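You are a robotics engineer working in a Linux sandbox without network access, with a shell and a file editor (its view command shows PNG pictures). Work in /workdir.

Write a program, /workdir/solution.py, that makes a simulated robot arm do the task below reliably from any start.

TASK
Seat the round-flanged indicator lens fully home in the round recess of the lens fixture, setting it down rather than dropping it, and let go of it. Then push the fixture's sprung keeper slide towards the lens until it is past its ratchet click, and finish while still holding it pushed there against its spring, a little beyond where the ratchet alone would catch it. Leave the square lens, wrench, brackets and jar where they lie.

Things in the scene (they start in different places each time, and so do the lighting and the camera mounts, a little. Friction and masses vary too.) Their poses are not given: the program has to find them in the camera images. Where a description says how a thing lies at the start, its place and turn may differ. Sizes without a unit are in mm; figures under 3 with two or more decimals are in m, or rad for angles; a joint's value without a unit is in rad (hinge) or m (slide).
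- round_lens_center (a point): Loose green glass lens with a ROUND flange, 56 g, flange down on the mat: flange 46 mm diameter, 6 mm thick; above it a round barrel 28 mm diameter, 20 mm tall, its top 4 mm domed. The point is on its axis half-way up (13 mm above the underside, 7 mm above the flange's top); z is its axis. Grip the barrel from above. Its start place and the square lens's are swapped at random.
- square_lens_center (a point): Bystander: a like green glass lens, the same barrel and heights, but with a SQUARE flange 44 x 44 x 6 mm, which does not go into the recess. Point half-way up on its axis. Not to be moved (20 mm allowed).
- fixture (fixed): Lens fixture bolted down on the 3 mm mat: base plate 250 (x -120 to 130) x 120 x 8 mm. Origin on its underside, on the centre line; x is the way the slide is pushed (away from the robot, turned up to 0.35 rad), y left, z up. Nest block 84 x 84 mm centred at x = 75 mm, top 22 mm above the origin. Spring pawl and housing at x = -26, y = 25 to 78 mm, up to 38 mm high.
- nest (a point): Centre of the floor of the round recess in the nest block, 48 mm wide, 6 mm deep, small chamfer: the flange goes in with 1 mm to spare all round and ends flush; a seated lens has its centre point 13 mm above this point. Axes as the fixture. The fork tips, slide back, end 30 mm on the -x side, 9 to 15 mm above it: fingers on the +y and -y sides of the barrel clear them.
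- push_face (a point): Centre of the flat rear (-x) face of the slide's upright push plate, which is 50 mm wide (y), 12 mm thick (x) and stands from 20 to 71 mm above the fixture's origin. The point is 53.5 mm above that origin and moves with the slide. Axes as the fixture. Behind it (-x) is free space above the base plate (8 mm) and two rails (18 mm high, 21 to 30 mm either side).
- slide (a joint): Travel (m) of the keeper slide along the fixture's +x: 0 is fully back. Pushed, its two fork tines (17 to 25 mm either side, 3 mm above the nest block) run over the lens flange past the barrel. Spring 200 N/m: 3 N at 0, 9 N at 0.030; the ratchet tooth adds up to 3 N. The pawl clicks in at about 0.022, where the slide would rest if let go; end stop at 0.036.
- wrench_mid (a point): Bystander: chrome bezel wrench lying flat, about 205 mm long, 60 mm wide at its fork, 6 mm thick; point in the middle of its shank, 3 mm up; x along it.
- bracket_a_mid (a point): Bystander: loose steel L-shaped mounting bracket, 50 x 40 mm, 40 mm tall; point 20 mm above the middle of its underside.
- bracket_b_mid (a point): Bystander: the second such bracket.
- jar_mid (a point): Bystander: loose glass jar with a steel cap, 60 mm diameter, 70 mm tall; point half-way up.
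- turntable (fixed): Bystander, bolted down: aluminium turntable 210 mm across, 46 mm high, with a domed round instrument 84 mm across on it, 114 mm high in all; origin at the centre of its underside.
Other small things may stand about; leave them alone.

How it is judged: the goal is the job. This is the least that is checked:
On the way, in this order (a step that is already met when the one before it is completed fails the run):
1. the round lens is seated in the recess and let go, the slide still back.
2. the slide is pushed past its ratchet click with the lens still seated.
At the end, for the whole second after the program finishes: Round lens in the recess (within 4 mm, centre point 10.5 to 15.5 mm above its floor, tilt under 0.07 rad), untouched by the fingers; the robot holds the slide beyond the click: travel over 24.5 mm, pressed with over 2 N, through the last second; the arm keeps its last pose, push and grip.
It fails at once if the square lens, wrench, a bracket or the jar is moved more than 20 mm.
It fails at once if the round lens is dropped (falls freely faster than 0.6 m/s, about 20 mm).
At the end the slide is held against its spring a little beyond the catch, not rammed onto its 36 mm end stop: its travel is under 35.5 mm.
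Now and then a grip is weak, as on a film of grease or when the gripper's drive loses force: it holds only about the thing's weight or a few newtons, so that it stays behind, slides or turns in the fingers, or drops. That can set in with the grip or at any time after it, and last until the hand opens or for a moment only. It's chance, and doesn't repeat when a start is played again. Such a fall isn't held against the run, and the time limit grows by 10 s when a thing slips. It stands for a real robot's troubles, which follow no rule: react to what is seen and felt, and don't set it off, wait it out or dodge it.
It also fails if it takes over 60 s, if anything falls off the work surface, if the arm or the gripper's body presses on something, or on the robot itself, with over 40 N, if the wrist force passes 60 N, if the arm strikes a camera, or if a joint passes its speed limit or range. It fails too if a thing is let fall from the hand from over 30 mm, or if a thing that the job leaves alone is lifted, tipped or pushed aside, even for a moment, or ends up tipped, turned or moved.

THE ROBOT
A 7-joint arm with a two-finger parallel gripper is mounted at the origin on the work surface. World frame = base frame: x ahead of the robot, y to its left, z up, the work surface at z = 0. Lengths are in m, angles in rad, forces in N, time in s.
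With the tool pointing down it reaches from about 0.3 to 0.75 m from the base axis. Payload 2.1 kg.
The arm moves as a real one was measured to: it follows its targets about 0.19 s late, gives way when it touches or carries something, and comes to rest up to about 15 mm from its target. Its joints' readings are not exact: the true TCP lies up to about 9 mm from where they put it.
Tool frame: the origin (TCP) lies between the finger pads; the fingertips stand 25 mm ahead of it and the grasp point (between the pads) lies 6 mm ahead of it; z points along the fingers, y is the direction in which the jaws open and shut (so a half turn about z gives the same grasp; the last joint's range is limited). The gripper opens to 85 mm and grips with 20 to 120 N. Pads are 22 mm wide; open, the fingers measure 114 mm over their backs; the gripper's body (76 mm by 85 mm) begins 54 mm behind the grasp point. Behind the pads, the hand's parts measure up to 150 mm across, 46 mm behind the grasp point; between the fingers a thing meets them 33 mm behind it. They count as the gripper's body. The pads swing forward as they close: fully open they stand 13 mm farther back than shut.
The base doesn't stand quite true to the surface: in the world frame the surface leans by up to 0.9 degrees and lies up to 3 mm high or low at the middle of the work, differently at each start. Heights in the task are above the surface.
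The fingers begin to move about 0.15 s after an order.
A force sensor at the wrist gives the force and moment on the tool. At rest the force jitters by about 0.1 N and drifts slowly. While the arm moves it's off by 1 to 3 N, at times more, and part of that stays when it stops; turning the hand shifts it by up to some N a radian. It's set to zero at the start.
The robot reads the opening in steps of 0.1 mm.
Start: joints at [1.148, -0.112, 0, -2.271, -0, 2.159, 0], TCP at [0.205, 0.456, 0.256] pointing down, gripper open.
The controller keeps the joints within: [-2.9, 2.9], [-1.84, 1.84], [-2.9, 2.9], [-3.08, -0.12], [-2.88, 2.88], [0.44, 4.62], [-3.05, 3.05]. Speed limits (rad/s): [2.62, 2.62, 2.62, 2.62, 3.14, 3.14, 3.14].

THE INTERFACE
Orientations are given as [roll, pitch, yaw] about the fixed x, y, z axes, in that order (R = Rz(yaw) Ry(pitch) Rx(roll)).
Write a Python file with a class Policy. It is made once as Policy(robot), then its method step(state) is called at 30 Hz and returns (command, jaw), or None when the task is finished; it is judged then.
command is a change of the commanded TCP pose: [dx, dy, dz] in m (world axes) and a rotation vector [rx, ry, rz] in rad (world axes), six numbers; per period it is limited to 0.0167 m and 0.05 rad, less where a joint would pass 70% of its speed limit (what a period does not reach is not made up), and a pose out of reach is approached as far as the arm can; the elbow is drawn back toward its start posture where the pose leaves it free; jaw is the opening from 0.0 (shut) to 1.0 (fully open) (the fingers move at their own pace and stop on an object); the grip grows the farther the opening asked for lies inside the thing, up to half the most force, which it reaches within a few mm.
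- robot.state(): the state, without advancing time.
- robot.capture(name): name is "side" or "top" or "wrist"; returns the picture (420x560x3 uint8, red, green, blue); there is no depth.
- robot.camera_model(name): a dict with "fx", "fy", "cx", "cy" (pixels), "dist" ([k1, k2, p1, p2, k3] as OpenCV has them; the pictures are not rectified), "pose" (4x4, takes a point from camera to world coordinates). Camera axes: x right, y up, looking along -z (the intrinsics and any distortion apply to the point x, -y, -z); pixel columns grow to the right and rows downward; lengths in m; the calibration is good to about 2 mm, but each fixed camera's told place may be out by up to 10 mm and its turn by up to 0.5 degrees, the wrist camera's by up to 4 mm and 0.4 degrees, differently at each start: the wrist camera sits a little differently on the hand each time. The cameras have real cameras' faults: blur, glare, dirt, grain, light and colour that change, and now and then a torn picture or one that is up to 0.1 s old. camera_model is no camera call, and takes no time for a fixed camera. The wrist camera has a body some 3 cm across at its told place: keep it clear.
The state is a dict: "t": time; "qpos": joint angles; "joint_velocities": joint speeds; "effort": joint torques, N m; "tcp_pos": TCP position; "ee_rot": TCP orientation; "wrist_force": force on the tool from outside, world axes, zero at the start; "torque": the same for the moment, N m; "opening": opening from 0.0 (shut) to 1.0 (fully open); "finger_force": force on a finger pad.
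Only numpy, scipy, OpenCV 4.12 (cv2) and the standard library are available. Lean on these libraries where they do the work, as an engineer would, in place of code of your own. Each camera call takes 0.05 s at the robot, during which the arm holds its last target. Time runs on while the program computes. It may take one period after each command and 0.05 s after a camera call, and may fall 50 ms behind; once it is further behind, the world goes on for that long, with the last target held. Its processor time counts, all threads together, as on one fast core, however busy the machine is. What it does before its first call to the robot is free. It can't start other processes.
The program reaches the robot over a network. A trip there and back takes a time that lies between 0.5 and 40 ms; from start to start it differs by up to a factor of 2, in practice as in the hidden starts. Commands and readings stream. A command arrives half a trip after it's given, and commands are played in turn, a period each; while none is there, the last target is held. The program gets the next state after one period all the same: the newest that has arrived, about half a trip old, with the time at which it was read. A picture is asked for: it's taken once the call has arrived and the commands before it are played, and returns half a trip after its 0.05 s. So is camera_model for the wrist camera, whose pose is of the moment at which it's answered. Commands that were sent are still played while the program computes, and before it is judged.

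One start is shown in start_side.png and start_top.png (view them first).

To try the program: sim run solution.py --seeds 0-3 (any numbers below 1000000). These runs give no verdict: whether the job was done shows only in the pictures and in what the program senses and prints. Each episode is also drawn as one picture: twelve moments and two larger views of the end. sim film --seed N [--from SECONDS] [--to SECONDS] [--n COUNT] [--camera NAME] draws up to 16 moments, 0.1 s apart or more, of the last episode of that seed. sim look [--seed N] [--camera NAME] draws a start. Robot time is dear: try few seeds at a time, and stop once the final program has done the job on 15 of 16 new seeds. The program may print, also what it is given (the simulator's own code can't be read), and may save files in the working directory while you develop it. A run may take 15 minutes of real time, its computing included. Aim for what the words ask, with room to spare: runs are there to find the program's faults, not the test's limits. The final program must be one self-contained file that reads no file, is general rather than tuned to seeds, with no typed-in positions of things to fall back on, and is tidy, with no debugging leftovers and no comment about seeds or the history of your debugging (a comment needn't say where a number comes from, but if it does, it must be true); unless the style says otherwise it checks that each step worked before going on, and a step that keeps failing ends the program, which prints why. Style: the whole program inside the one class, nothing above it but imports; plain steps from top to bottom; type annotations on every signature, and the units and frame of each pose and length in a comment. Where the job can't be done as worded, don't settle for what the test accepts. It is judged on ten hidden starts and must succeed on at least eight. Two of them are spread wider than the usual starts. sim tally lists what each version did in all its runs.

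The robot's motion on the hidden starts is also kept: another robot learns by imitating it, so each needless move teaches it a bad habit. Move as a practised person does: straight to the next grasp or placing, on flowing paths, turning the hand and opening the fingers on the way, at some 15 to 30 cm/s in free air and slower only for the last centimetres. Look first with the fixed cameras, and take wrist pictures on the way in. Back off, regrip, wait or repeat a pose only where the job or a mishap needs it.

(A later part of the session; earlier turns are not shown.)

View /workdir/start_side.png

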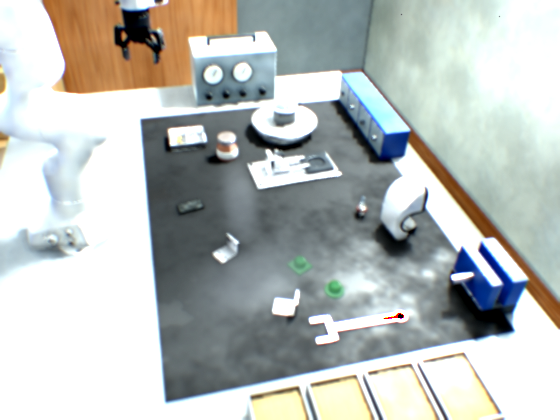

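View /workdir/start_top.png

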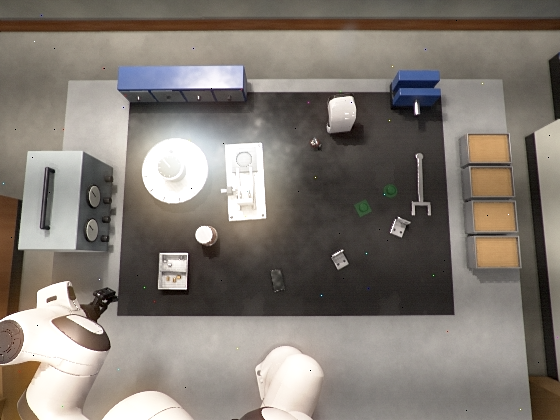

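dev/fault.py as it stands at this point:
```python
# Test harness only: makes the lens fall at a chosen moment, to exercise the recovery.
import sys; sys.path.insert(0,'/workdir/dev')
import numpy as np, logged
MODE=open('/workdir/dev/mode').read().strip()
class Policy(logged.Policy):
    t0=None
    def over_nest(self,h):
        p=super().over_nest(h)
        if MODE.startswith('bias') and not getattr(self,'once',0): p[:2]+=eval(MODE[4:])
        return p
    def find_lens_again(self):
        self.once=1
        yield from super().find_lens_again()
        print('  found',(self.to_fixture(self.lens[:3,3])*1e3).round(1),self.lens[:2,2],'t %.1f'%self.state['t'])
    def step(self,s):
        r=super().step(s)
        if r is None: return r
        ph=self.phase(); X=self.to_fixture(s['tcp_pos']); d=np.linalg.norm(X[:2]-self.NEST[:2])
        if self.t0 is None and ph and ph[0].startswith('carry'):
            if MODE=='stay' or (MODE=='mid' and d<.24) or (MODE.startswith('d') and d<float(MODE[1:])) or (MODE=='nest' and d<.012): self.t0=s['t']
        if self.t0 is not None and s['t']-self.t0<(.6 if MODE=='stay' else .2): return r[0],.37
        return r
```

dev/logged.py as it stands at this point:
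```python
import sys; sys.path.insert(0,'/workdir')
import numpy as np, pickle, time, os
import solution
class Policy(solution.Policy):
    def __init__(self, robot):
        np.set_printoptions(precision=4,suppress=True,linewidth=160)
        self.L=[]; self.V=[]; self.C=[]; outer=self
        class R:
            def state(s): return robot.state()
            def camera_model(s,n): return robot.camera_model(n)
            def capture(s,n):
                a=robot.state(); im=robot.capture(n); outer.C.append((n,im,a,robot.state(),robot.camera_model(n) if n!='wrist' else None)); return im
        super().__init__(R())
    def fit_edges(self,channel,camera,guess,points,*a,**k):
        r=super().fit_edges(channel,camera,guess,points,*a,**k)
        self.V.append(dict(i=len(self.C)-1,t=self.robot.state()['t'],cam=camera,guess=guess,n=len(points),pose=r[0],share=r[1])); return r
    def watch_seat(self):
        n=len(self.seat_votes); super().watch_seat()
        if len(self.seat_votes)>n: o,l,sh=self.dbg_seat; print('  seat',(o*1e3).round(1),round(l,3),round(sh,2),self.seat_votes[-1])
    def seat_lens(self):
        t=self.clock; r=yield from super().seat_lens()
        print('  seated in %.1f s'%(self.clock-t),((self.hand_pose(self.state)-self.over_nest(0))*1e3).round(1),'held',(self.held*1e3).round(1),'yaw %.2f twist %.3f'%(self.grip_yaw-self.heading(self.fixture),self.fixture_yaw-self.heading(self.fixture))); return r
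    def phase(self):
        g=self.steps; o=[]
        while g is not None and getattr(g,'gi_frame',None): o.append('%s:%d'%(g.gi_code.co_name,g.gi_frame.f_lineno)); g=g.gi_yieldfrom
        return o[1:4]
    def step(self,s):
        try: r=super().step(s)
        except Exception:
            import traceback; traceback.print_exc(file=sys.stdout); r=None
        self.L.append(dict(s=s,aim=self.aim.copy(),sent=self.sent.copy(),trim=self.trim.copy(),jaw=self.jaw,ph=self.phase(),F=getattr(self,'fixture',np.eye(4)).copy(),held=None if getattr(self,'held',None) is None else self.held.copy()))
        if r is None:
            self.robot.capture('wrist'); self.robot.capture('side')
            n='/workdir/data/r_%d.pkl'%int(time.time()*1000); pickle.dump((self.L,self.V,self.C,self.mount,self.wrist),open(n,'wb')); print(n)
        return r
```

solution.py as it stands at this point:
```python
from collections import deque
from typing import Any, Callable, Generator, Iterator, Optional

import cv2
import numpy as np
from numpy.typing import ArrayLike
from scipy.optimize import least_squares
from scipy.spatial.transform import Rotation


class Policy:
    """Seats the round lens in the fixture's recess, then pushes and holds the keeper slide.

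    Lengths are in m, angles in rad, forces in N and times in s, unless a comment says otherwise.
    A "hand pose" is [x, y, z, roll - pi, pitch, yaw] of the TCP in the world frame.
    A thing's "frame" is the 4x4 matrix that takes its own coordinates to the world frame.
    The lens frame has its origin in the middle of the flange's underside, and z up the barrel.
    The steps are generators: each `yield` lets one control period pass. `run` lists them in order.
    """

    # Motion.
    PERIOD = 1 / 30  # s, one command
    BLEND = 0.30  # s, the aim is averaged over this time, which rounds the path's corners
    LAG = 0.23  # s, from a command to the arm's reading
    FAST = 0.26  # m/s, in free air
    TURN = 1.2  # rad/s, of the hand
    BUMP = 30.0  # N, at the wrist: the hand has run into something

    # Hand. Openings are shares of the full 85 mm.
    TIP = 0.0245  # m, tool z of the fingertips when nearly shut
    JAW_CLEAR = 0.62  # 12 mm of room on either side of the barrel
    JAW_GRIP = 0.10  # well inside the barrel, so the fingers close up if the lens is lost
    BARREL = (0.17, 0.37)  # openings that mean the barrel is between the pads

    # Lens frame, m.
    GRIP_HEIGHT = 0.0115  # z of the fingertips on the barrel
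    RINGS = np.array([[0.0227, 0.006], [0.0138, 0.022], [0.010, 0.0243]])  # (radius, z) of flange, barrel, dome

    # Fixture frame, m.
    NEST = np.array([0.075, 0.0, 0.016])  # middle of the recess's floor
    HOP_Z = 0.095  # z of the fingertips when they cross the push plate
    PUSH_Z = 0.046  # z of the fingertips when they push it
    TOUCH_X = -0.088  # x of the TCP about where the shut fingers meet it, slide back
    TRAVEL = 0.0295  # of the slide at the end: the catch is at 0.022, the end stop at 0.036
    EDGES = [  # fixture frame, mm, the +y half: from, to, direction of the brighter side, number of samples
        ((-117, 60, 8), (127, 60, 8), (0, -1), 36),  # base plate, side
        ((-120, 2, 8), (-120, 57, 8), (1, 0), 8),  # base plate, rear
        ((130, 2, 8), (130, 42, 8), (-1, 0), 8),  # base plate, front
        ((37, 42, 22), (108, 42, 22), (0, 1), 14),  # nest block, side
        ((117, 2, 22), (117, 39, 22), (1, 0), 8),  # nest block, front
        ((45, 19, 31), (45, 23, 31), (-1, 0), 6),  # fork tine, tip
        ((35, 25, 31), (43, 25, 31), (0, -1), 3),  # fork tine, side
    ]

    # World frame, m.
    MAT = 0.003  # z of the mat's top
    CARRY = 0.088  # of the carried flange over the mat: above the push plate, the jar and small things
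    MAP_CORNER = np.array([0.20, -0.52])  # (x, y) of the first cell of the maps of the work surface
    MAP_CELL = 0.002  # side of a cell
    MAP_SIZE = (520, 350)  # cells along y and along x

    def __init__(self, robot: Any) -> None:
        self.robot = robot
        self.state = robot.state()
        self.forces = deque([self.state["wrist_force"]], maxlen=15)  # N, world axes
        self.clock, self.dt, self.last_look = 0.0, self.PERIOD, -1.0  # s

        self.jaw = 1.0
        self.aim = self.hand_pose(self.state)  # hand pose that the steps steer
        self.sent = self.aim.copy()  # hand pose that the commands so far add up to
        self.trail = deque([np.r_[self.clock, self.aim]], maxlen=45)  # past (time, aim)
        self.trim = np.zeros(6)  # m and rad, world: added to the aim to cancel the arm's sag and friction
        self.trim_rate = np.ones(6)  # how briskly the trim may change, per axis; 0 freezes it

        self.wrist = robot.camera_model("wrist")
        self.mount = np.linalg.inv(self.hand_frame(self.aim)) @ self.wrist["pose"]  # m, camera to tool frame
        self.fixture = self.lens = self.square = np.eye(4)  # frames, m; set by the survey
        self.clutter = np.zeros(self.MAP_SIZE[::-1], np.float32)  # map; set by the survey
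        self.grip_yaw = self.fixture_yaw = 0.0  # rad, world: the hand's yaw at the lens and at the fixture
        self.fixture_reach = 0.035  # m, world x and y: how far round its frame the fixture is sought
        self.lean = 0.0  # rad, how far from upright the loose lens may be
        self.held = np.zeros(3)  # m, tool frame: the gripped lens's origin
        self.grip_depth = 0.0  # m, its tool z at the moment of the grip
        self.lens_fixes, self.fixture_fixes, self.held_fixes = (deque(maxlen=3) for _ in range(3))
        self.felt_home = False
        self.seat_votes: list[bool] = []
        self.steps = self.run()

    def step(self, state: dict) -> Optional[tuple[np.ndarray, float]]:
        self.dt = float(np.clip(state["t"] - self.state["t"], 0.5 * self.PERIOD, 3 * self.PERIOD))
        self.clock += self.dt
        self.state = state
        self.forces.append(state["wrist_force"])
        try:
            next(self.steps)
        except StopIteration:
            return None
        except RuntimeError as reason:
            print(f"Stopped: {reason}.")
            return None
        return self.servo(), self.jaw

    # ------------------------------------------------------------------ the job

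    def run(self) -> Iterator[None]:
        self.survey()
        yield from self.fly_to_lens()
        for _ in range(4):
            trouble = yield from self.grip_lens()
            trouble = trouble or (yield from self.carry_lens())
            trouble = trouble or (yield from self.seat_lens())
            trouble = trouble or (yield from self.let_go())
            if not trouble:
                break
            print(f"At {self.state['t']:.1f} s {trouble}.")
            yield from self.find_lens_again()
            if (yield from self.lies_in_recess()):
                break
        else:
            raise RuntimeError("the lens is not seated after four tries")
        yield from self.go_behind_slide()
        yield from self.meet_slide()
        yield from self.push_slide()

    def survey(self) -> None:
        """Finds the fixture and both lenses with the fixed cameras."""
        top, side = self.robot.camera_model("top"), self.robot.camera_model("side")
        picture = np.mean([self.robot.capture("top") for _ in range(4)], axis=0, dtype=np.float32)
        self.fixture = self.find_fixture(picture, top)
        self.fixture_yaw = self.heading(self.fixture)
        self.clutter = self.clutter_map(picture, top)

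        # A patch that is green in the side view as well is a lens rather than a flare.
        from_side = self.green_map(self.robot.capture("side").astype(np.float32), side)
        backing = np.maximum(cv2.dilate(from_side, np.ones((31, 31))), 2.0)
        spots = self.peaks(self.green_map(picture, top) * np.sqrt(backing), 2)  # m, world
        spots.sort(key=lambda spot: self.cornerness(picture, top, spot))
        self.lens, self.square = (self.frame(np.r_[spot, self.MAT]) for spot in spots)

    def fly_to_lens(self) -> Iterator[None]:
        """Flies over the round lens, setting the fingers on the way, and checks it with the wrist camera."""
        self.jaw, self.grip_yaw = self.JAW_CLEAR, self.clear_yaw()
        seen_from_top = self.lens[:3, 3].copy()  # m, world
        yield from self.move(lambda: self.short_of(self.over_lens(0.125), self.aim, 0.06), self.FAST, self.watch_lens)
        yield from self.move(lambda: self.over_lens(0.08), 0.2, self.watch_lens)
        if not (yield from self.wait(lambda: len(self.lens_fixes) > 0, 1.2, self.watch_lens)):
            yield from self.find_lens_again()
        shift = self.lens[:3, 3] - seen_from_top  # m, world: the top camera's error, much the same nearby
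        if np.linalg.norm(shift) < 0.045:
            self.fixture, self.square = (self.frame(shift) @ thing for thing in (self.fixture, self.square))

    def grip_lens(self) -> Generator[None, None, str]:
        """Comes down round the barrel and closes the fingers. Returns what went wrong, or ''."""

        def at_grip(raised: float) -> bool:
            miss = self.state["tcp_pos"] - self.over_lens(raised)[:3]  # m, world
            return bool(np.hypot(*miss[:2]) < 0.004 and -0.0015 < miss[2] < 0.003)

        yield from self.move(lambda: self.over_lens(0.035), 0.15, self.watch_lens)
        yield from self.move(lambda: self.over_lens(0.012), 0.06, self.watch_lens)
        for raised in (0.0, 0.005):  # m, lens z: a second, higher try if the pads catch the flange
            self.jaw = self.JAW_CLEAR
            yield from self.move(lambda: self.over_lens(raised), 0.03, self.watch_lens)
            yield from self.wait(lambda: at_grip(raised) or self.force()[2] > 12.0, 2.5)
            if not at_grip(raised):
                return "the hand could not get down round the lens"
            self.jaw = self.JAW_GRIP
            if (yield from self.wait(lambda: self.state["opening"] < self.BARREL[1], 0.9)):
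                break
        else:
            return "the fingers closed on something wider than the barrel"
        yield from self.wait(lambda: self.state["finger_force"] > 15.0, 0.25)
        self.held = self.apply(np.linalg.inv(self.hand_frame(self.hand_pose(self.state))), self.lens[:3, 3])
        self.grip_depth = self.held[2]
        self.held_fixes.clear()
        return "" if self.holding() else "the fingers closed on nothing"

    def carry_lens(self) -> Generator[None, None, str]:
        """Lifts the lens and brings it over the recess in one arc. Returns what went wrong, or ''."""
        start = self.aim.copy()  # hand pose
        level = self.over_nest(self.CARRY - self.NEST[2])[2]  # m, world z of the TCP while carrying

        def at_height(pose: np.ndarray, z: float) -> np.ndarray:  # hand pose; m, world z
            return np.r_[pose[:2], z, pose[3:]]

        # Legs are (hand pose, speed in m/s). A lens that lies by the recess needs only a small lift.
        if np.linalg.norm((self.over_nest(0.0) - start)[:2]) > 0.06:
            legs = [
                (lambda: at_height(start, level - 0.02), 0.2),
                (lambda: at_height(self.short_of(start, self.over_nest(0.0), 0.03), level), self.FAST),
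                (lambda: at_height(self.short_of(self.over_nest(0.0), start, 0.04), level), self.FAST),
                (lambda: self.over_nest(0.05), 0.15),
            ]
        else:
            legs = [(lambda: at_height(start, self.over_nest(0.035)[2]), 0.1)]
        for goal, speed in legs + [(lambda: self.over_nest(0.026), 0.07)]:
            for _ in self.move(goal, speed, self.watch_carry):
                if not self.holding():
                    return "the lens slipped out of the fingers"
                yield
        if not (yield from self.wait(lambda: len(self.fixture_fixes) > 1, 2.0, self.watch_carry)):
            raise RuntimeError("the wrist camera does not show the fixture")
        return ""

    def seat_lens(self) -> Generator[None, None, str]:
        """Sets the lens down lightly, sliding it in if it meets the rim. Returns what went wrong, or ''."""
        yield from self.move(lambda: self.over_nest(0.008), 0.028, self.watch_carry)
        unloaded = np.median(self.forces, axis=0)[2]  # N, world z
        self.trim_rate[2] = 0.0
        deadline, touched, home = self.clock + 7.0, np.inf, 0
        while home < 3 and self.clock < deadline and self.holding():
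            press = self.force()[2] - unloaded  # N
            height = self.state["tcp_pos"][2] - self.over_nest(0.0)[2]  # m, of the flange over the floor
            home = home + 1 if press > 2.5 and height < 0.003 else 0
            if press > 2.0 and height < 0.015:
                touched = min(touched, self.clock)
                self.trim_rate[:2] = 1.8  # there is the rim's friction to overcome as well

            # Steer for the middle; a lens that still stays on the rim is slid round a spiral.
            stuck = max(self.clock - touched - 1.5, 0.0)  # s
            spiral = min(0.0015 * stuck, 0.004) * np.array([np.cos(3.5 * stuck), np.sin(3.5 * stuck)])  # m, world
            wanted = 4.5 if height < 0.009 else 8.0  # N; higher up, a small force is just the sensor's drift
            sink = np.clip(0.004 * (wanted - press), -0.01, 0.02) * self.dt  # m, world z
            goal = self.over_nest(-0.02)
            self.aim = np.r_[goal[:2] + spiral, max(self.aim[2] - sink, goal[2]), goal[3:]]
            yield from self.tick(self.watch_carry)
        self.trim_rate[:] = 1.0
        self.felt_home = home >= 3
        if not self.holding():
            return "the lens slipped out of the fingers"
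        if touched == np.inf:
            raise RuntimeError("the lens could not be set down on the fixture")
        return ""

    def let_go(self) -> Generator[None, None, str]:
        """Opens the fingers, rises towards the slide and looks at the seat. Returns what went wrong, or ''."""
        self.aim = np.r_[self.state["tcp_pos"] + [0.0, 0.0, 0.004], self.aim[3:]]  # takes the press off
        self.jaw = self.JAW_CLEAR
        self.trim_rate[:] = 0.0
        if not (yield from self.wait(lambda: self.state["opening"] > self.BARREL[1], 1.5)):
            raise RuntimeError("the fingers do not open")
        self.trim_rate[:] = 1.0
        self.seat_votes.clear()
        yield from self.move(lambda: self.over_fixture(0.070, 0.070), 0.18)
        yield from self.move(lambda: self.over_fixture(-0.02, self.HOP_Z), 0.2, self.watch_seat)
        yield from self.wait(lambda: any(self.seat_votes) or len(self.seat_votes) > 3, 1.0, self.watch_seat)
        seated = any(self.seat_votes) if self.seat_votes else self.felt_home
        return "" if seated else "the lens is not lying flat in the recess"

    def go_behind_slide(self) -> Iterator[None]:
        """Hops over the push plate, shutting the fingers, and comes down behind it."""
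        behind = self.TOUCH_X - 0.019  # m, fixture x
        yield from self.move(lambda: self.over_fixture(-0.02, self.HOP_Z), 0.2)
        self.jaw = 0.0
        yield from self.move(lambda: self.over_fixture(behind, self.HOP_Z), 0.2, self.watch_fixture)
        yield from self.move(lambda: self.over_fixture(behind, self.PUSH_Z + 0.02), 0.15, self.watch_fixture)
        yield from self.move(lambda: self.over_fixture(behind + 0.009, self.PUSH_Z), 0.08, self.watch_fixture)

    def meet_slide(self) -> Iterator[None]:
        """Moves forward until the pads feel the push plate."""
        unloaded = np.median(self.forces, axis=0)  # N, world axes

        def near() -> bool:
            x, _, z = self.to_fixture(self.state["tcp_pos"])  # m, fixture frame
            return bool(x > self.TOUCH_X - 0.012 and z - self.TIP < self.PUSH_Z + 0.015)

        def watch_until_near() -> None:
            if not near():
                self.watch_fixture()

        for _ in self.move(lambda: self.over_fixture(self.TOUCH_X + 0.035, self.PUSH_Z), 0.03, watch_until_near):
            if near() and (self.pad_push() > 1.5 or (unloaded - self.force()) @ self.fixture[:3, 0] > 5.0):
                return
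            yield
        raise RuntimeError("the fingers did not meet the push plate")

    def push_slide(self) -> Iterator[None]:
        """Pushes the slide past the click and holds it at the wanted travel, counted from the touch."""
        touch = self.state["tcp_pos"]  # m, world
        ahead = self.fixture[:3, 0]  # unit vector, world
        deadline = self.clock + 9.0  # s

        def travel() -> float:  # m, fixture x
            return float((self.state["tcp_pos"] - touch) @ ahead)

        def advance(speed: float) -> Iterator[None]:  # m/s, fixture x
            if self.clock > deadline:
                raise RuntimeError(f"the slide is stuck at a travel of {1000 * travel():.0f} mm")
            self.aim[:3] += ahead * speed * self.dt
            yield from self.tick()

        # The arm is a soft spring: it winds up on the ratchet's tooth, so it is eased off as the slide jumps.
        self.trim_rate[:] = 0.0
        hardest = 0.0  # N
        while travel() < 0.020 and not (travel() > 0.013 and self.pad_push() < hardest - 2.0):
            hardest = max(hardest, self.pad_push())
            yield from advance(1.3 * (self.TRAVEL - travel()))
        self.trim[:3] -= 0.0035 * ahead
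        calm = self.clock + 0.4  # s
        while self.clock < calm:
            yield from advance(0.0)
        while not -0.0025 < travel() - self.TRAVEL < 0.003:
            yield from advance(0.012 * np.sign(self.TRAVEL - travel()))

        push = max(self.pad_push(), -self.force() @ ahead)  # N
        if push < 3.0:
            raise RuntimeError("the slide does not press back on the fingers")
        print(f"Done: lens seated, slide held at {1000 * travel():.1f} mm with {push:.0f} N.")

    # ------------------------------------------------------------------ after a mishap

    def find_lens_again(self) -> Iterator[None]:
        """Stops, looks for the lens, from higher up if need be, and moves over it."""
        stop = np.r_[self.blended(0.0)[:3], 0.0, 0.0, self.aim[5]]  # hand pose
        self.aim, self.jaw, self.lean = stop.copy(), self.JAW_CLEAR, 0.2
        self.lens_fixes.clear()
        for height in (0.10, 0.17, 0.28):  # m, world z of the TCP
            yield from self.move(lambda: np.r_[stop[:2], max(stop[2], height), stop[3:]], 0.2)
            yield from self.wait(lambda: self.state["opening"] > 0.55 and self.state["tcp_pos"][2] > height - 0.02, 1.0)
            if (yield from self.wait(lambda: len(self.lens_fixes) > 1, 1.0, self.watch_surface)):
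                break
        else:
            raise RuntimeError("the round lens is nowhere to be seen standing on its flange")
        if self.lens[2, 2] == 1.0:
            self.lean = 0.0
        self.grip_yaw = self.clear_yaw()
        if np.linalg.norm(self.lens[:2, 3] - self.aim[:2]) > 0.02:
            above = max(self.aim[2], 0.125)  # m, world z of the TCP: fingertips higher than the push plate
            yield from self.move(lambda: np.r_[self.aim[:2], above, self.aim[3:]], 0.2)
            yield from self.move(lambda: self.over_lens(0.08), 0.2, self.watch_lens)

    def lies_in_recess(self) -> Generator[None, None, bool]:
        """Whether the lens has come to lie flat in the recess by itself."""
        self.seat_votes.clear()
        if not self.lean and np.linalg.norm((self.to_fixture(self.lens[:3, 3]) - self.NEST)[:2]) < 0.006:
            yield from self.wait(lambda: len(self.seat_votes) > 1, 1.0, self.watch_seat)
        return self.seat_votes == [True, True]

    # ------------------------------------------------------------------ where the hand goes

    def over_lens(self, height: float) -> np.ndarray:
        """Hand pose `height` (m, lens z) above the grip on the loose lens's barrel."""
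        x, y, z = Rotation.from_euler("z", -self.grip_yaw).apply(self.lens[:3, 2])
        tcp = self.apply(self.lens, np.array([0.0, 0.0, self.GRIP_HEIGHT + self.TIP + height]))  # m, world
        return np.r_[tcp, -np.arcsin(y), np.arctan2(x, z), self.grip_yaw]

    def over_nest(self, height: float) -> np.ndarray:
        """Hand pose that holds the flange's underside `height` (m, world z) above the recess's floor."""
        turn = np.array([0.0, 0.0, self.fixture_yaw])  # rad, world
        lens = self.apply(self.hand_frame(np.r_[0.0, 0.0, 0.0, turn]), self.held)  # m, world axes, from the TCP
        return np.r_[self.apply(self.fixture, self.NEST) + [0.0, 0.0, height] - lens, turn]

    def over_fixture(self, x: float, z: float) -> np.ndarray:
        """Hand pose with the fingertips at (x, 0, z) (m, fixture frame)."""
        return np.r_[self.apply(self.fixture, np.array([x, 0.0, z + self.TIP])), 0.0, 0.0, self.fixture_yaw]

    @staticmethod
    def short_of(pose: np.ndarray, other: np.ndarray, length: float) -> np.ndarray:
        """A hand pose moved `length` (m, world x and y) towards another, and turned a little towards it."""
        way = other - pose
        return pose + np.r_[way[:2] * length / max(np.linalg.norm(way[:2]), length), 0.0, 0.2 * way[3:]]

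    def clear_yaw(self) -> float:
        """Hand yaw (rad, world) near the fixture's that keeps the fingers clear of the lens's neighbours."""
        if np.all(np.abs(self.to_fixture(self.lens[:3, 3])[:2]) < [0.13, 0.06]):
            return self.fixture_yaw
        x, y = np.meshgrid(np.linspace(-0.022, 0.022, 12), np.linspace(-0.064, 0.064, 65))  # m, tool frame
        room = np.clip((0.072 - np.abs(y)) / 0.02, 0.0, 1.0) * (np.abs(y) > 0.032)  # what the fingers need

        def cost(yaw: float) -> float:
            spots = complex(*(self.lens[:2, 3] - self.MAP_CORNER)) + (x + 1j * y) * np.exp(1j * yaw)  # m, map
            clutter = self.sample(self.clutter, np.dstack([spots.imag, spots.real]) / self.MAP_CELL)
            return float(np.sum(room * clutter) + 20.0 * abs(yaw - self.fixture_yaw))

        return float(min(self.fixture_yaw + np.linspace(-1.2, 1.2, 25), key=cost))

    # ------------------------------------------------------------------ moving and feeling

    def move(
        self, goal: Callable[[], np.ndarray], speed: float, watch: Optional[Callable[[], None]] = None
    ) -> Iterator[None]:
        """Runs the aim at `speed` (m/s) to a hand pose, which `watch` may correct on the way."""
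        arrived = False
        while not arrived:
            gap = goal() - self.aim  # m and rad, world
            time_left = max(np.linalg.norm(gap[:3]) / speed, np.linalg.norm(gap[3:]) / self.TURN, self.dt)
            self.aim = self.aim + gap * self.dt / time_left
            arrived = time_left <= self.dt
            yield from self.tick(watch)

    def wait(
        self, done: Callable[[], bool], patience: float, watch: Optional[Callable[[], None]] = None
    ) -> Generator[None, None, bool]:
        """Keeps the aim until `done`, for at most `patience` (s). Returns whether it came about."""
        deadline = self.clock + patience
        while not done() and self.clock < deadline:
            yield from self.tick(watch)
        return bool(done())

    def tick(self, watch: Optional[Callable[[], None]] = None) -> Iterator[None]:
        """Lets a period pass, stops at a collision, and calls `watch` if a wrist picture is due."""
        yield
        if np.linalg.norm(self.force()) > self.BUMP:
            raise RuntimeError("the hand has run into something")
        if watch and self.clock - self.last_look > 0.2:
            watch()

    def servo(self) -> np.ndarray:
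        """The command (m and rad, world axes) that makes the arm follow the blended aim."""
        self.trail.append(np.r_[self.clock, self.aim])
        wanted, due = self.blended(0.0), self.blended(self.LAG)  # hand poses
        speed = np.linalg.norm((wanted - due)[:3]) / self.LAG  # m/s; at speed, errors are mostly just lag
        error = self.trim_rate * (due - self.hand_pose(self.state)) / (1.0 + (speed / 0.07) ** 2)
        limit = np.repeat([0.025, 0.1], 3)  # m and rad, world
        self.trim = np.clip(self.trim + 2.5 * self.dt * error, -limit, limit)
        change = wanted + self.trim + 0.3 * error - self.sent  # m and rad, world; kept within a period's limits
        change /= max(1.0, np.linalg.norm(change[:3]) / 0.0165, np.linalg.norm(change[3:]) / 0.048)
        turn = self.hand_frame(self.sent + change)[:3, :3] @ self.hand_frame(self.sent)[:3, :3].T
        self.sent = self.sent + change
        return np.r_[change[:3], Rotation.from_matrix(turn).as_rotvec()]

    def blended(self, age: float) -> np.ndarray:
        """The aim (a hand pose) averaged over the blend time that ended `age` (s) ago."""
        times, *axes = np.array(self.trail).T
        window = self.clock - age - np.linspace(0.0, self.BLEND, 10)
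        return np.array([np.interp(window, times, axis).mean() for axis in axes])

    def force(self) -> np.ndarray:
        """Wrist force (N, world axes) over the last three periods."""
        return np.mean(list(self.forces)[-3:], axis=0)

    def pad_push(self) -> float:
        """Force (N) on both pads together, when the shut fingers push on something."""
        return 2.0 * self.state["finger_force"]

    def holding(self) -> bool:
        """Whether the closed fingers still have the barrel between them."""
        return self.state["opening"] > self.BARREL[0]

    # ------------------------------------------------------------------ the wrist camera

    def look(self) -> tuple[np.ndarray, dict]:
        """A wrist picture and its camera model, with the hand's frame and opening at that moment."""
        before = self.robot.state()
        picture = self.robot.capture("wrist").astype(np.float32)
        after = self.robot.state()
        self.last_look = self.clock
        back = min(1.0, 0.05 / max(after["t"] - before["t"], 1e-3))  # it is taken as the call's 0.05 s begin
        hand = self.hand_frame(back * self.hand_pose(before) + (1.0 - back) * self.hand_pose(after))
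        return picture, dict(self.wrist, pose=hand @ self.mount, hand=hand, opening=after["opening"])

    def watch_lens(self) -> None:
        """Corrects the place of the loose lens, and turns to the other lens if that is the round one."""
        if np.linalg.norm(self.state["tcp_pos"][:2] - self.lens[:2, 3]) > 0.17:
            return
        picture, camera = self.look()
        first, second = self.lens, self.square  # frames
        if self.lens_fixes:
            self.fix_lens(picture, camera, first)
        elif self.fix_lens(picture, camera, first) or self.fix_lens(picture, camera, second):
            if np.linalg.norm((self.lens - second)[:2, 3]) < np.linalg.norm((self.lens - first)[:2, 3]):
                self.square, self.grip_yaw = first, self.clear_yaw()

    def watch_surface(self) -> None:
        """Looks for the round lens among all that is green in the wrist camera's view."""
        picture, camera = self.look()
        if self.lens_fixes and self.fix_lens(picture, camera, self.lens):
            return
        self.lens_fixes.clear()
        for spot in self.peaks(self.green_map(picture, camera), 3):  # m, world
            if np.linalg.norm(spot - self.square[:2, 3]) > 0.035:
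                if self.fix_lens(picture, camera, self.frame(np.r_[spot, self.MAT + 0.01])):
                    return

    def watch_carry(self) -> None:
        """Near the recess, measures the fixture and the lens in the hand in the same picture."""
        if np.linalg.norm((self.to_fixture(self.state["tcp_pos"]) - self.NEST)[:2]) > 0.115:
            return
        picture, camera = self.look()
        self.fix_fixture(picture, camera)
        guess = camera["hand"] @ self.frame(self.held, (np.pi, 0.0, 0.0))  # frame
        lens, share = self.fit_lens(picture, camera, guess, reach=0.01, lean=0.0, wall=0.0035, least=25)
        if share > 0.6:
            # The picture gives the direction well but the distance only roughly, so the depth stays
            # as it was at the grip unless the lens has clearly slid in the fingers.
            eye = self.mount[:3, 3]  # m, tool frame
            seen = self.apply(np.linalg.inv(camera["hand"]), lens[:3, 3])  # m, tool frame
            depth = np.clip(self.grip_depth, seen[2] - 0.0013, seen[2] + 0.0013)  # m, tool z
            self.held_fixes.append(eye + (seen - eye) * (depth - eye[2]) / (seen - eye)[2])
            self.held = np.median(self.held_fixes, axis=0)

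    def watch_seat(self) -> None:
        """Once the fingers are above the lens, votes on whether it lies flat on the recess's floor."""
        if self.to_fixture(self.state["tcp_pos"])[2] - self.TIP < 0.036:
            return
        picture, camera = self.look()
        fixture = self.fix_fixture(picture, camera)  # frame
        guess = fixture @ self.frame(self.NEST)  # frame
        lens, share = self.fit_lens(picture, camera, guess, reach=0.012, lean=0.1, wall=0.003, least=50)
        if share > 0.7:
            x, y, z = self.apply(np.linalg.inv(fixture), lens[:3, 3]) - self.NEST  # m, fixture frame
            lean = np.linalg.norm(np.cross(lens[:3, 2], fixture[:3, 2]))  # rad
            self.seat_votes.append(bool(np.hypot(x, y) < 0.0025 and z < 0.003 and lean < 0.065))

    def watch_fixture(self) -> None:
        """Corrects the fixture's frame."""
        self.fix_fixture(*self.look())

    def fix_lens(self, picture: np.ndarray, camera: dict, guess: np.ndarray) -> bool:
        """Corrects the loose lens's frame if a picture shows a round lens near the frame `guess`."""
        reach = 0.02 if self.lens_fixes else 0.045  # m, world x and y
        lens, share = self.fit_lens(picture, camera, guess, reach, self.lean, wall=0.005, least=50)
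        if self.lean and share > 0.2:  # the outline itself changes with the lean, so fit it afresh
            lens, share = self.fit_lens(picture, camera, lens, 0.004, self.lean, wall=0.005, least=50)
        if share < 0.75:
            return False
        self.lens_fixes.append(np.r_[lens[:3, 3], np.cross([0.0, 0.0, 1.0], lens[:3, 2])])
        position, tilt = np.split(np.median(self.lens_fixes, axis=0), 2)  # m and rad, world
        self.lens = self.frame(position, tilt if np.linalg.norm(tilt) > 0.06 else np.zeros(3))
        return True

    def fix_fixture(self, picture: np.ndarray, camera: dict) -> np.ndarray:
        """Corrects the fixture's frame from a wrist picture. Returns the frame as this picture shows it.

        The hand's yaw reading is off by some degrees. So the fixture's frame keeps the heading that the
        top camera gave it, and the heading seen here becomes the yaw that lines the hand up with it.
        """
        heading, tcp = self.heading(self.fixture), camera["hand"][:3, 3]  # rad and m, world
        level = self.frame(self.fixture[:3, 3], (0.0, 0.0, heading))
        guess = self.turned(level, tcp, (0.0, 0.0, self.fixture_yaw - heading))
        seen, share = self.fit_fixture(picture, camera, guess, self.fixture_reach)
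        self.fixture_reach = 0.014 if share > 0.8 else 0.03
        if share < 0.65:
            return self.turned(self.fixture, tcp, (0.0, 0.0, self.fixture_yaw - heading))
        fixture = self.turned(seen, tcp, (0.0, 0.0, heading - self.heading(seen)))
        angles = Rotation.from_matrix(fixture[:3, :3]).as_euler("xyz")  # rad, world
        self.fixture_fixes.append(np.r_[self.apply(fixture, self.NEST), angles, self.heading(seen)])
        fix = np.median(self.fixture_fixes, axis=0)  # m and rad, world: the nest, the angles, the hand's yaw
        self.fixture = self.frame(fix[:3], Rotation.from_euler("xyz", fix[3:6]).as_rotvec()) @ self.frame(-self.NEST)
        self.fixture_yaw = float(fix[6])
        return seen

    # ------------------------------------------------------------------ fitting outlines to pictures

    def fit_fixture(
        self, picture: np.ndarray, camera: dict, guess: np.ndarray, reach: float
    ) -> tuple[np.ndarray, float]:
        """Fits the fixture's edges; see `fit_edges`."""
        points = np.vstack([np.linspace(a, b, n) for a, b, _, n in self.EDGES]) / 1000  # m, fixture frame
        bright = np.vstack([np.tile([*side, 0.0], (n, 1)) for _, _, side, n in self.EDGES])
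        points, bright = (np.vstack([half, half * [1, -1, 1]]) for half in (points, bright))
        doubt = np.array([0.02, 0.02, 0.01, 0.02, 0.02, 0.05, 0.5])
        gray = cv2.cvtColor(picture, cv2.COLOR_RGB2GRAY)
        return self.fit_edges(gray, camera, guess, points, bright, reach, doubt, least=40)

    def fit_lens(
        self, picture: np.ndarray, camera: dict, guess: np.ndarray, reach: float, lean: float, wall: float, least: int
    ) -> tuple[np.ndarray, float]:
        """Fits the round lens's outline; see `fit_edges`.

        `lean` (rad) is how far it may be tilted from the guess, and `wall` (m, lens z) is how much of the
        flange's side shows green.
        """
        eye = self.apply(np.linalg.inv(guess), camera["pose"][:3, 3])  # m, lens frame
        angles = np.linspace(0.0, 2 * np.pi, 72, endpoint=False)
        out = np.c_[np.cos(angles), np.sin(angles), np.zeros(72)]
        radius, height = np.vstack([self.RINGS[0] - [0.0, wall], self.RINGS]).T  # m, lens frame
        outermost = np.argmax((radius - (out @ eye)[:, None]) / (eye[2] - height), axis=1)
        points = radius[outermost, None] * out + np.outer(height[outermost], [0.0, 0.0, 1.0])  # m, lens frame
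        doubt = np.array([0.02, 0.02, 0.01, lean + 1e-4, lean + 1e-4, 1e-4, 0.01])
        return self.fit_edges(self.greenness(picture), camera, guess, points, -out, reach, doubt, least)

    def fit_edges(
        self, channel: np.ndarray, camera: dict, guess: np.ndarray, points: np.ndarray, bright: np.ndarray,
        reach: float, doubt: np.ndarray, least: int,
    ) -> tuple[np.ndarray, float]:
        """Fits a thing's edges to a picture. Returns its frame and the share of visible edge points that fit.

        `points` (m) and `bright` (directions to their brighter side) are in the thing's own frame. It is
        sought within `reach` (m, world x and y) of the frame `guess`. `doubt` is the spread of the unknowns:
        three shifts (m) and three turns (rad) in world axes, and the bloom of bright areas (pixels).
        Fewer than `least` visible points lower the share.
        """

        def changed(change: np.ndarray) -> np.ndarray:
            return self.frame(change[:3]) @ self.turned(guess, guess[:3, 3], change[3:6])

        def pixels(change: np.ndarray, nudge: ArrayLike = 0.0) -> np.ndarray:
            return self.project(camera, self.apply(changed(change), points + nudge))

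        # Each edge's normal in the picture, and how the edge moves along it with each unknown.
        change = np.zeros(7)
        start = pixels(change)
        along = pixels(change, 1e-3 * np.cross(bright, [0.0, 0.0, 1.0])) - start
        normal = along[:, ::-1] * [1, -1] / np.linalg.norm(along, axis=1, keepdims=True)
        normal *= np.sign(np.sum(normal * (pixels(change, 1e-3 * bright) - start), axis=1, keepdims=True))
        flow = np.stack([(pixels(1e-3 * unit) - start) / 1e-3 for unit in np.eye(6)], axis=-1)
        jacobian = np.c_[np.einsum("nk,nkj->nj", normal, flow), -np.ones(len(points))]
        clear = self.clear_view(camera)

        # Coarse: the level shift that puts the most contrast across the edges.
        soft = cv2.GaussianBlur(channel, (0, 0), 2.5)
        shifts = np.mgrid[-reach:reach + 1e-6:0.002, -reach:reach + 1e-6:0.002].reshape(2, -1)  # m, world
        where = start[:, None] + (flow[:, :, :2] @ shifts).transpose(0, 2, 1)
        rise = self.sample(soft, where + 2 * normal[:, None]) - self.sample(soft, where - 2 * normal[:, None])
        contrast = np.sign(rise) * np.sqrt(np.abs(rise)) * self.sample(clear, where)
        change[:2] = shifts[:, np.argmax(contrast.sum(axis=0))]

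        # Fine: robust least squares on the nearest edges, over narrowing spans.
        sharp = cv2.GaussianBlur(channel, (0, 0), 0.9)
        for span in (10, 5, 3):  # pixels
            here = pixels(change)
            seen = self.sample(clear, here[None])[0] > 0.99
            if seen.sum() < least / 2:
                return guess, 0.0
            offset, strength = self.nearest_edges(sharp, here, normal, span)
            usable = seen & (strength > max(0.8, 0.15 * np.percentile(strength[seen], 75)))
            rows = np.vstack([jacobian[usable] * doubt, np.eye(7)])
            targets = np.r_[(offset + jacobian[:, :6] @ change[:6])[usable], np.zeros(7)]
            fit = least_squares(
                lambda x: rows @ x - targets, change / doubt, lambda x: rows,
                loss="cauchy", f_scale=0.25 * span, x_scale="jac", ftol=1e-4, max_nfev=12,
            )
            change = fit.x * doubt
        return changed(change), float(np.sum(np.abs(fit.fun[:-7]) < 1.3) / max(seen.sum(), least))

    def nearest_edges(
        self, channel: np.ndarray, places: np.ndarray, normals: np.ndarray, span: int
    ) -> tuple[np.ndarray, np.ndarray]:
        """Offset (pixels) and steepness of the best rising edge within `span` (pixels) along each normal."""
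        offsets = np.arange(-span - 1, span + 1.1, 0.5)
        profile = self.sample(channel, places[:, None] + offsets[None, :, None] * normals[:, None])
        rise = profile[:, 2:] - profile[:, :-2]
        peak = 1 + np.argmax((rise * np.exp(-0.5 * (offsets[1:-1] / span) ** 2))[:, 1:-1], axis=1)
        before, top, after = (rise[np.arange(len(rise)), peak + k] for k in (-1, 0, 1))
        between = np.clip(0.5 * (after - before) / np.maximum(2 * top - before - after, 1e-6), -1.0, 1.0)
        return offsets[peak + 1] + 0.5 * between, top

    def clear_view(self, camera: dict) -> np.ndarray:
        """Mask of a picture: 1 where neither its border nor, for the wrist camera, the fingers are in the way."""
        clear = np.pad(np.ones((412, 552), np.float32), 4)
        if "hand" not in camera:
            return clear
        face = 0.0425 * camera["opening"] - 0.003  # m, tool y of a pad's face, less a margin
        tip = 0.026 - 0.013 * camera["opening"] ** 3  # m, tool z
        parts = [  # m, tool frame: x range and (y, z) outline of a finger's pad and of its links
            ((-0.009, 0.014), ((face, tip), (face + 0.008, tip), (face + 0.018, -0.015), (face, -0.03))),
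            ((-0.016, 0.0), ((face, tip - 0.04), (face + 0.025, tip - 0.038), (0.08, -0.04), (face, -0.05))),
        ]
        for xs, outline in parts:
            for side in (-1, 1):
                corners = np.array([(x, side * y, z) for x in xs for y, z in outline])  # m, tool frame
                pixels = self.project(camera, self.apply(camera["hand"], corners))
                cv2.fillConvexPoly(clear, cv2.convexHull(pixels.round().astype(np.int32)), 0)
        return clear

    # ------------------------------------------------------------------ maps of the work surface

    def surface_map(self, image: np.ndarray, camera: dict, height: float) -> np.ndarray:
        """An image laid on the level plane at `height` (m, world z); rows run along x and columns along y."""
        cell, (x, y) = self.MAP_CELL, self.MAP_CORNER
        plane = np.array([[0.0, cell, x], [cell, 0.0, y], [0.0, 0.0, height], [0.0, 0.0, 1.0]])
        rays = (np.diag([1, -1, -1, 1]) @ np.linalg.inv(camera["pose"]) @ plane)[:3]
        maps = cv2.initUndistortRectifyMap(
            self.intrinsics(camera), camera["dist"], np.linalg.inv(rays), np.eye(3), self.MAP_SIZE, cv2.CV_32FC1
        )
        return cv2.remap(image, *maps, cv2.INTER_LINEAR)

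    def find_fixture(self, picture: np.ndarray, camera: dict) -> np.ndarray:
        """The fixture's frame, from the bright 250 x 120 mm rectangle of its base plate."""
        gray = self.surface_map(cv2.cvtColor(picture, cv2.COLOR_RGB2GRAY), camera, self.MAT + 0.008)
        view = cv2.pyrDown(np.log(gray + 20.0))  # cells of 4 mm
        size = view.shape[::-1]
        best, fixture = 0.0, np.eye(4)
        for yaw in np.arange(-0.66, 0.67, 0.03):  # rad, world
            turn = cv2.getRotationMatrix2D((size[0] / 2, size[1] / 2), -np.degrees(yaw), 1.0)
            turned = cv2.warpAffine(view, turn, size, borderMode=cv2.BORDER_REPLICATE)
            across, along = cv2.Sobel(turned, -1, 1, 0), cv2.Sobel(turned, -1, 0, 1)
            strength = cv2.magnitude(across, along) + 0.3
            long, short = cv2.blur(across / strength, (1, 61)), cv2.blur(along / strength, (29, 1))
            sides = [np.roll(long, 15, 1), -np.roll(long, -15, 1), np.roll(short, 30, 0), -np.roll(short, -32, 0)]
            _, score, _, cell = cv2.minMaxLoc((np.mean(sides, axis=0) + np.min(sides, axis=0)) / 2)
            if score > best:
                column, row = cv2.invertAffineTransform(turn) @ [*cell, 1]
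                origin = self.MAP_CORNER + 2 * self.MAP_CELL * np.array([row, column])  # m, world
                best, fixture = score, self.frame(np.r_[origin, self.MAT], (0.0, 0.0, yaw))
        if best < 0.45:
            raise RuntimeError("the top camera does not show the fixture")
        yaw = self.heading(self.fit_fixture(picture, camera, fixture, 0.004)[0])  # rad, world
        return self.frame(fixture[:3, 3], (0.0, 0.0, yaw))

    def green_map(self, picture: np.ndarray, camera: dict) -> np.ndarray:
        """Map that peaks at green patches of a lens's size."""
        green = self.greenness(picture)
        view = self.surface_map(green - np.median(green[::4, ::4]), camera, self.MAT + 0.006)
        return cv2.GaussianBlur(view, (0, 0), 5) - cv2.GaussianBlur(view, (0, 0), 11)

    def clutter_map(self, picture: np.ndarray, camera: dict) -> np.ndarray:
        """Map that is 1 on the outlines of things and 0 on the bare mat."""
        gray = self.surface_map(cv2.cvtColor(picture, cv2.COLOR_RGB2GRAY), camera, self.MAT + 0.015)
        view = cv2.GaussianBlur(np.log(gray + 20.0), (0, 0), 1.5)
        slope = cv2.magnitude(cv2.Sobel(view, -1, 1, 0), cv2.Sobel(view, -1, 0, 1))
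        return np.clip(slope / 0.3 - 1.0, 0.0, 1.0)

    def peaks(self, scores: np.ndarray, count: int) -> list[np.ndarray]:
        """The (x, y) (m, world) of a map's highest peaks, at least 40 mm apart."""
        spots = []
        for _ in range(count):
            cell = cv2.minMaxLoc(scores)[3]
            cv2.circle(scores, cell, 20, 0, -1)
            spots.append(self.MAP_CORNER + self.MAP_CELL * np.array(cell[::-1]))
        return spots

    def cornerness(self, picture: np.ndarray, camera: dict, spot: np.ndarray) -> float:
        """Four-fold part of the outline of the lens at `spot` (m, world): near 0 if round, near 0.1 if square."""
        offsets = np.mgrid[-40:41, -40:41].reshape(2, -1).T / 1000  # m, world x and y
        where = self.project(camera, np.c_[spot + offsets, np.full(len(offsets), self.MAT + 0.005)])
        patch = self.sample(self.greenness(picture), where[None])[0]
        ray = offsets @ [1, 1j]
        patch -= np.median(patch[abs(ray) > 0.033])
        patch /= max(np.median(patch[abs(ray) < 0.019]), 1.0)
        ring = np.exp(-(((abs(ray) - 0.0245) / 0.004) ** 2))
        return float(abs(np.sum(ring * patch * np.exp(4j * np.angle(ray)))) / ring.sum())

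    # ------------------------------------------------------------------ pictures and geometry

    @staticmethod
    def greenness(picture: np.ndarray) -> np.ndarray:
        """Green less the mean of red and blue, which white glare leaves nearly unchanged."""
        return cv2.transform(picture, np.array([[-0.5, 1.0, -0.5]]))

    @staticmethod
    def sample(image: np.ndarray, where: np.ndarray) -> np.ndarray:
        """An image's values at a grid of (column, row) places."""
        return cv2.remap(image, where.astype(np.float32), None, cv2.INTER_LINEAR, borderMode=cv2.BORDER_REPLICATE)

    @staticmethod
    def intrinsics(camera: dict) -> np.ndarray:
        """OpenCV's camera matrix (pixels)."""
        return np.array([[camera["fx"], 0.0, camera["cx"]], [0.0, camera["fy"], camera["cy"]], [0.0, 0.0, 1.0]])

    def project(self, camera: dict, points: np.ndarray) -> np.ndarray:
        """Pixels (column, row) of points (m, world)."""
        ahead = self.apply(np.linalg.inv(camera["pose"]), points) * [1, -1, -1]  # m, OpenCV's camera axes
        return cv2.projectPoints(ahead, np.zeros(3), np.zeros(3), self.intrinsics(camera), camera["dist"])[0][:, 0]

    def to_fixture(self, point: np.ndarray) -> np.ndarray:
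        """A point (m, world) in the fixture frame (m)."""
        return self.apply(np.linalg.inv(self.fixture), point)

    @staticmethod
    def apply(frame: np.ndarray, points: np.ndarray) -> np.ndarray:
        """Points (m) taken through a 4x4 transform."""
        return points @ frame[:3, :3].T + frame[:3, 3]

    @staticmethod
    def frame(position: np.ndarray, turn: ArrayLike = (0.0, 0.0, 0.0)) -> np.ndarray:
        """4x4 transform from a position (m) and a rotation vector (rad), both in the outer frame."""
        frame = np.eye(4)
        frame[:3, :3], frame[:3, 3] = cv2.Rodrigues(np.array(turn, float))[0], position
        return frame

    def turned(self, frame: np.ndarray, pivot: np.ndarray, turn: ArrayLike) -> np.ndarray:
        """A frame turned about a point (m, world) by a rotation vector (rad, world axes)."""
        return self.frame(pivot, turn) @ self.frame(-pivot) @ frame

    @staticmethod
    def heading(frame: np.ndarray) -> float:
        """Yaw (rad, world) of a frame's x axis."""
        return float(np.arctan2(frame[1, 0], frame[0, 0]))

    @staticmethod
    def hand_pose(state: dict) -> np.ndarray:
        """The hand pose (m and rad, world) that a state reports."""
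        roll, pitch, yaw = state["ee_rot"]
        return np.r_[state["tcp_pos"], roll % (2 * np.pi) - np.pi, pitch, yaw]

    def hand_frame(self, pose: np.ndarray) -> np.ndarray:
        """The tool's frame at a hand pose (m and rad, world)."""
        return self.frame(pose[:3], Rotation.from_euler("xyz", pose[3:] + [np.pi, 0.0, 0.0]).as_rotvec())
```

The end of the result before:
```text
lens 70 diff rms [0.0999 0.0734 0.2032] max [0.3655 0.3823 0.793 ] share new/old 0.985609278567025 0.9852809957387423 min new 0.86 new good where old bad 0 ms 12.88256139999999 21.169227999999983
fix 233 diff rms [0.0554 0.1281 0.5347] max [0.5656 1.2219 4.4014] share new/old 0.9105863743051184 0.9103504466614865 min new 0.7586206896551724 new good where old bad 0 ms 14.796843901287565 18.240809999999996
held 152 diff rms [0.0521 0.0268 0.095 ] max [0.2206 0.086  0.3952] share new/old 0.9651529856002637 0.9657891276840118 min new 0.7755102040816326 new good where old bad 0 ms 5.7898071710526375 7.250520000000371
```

```bash
cd /workdir; mv data/r_* data/old/; python3 - <<'E'
s=open('solution.py').read()
a="""        yield from self.move(lambda: self.over_nest(0.008), 0.028, self.watch_carry)
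        unloaded"""
assert a in s
s=s.replace(a,"""        for _ in self.move(lambda: self.over_nest(0.008), 0.028, self.watch_carry):
            if not self.holding():
                break
            yield
        unloaded""")
open('solution.py','w').write(s)
s=open('dev/logged.py').read()
s=s.replace("o,l,sh=self.dbg_seat; print('  seat',(o*1e3).round(1),round(l,3),round(sh,2),self.seat_votes[-1])","X=np.linalg.inv(self.V[-2]['pose'])@self.V[-1]['pose']; print('  seat',((X[:3,3]-self.NEST)*1e3).round(1),X[:2,2].round(3),round(self.V[-1]['share'],2),self.seat_votes[-1])")
open('dev/logged.py','w').write(s)
s=open('dev/fault.py').read()
s=s.replace("    def find_lens_again","""    def seat_lens(self):
        g=super().seat_lens()
        if MODE.startswith('bias') and not getattr(self,'once',0):
            n=0
            for _ in g:
                n+=self.trim_rate[0]>1.5
                if n>10: self.felt_home=True; return ''
                yield
            return ''
        return (yield from g)
    def find_lens_again""")
open('dev/fault.py','w').write(s)
E
set -f; for m in "bias[-.006,0] 17" "d.115 18"; do set -- $m; echo $1 > dev/mode; sim run dev/fault.py --seeds $2; done
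```

```text
seed 17: ran (15.27 s, 0.11 s of it while the program computed)
  peaks (forces smoothed over 0.04 s; joint_speed as a share of its limit): {'wrist_N': 14.62, 'joint_speed': 0.26}
  printed:
      seat [ 0.3  0.2 -0.2] [0.013 0.014] 1.0 True
      seat [0.8 0.3 0.9] [-0.013  0.016] 1.0 True
    Done: lens seated, slide held at 28.7 mm with 9 N.
    /workdir/data/r_1799215380053.pkl
seed 17 drawn, picture: /workdir/pics/film_23_17.png
1 run
seed 18: ran (19.07 s, 0.12 s of it while the program computed)
  peaks (forces smoothed over 0.04 s; joint_speed as a share of its limit): {'wrist_N': 14.01, 'joint_speed': 0.3}
  printed:
      seated in 0.0 s [ -8.   -5.2  51.   12.3 -12.6  -6.8] held [-3.1 -0.1 34.6] yaw -0.10 twist 0.030
    At 7.4 s the lens slipped out of the fingers.
      found [ 77.7 -26.7  20.9] [-0.0571 -0.036 ] t 8.5
      seated in 1.8 s [ 0.9 -0.7  1.2 -9.3  1.2 -0.6] held [-1.  -0.1 35.6] yaw 0.03 twist 0.044
      seat [ 1.3 -0.3  0.1] [-0.023 -0.003] 1.0 True
      seat [ 1.2 -0.2  0.5] [-0.016 -0.014] 1.0 True
    Done: lens seated, slide held at 29.8 mm with 9 N.
    /workdir/data/r_1799215411677.pkl
seed 18 drawn, picture: /workdir/pics/film_24_18.png
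1 run
```

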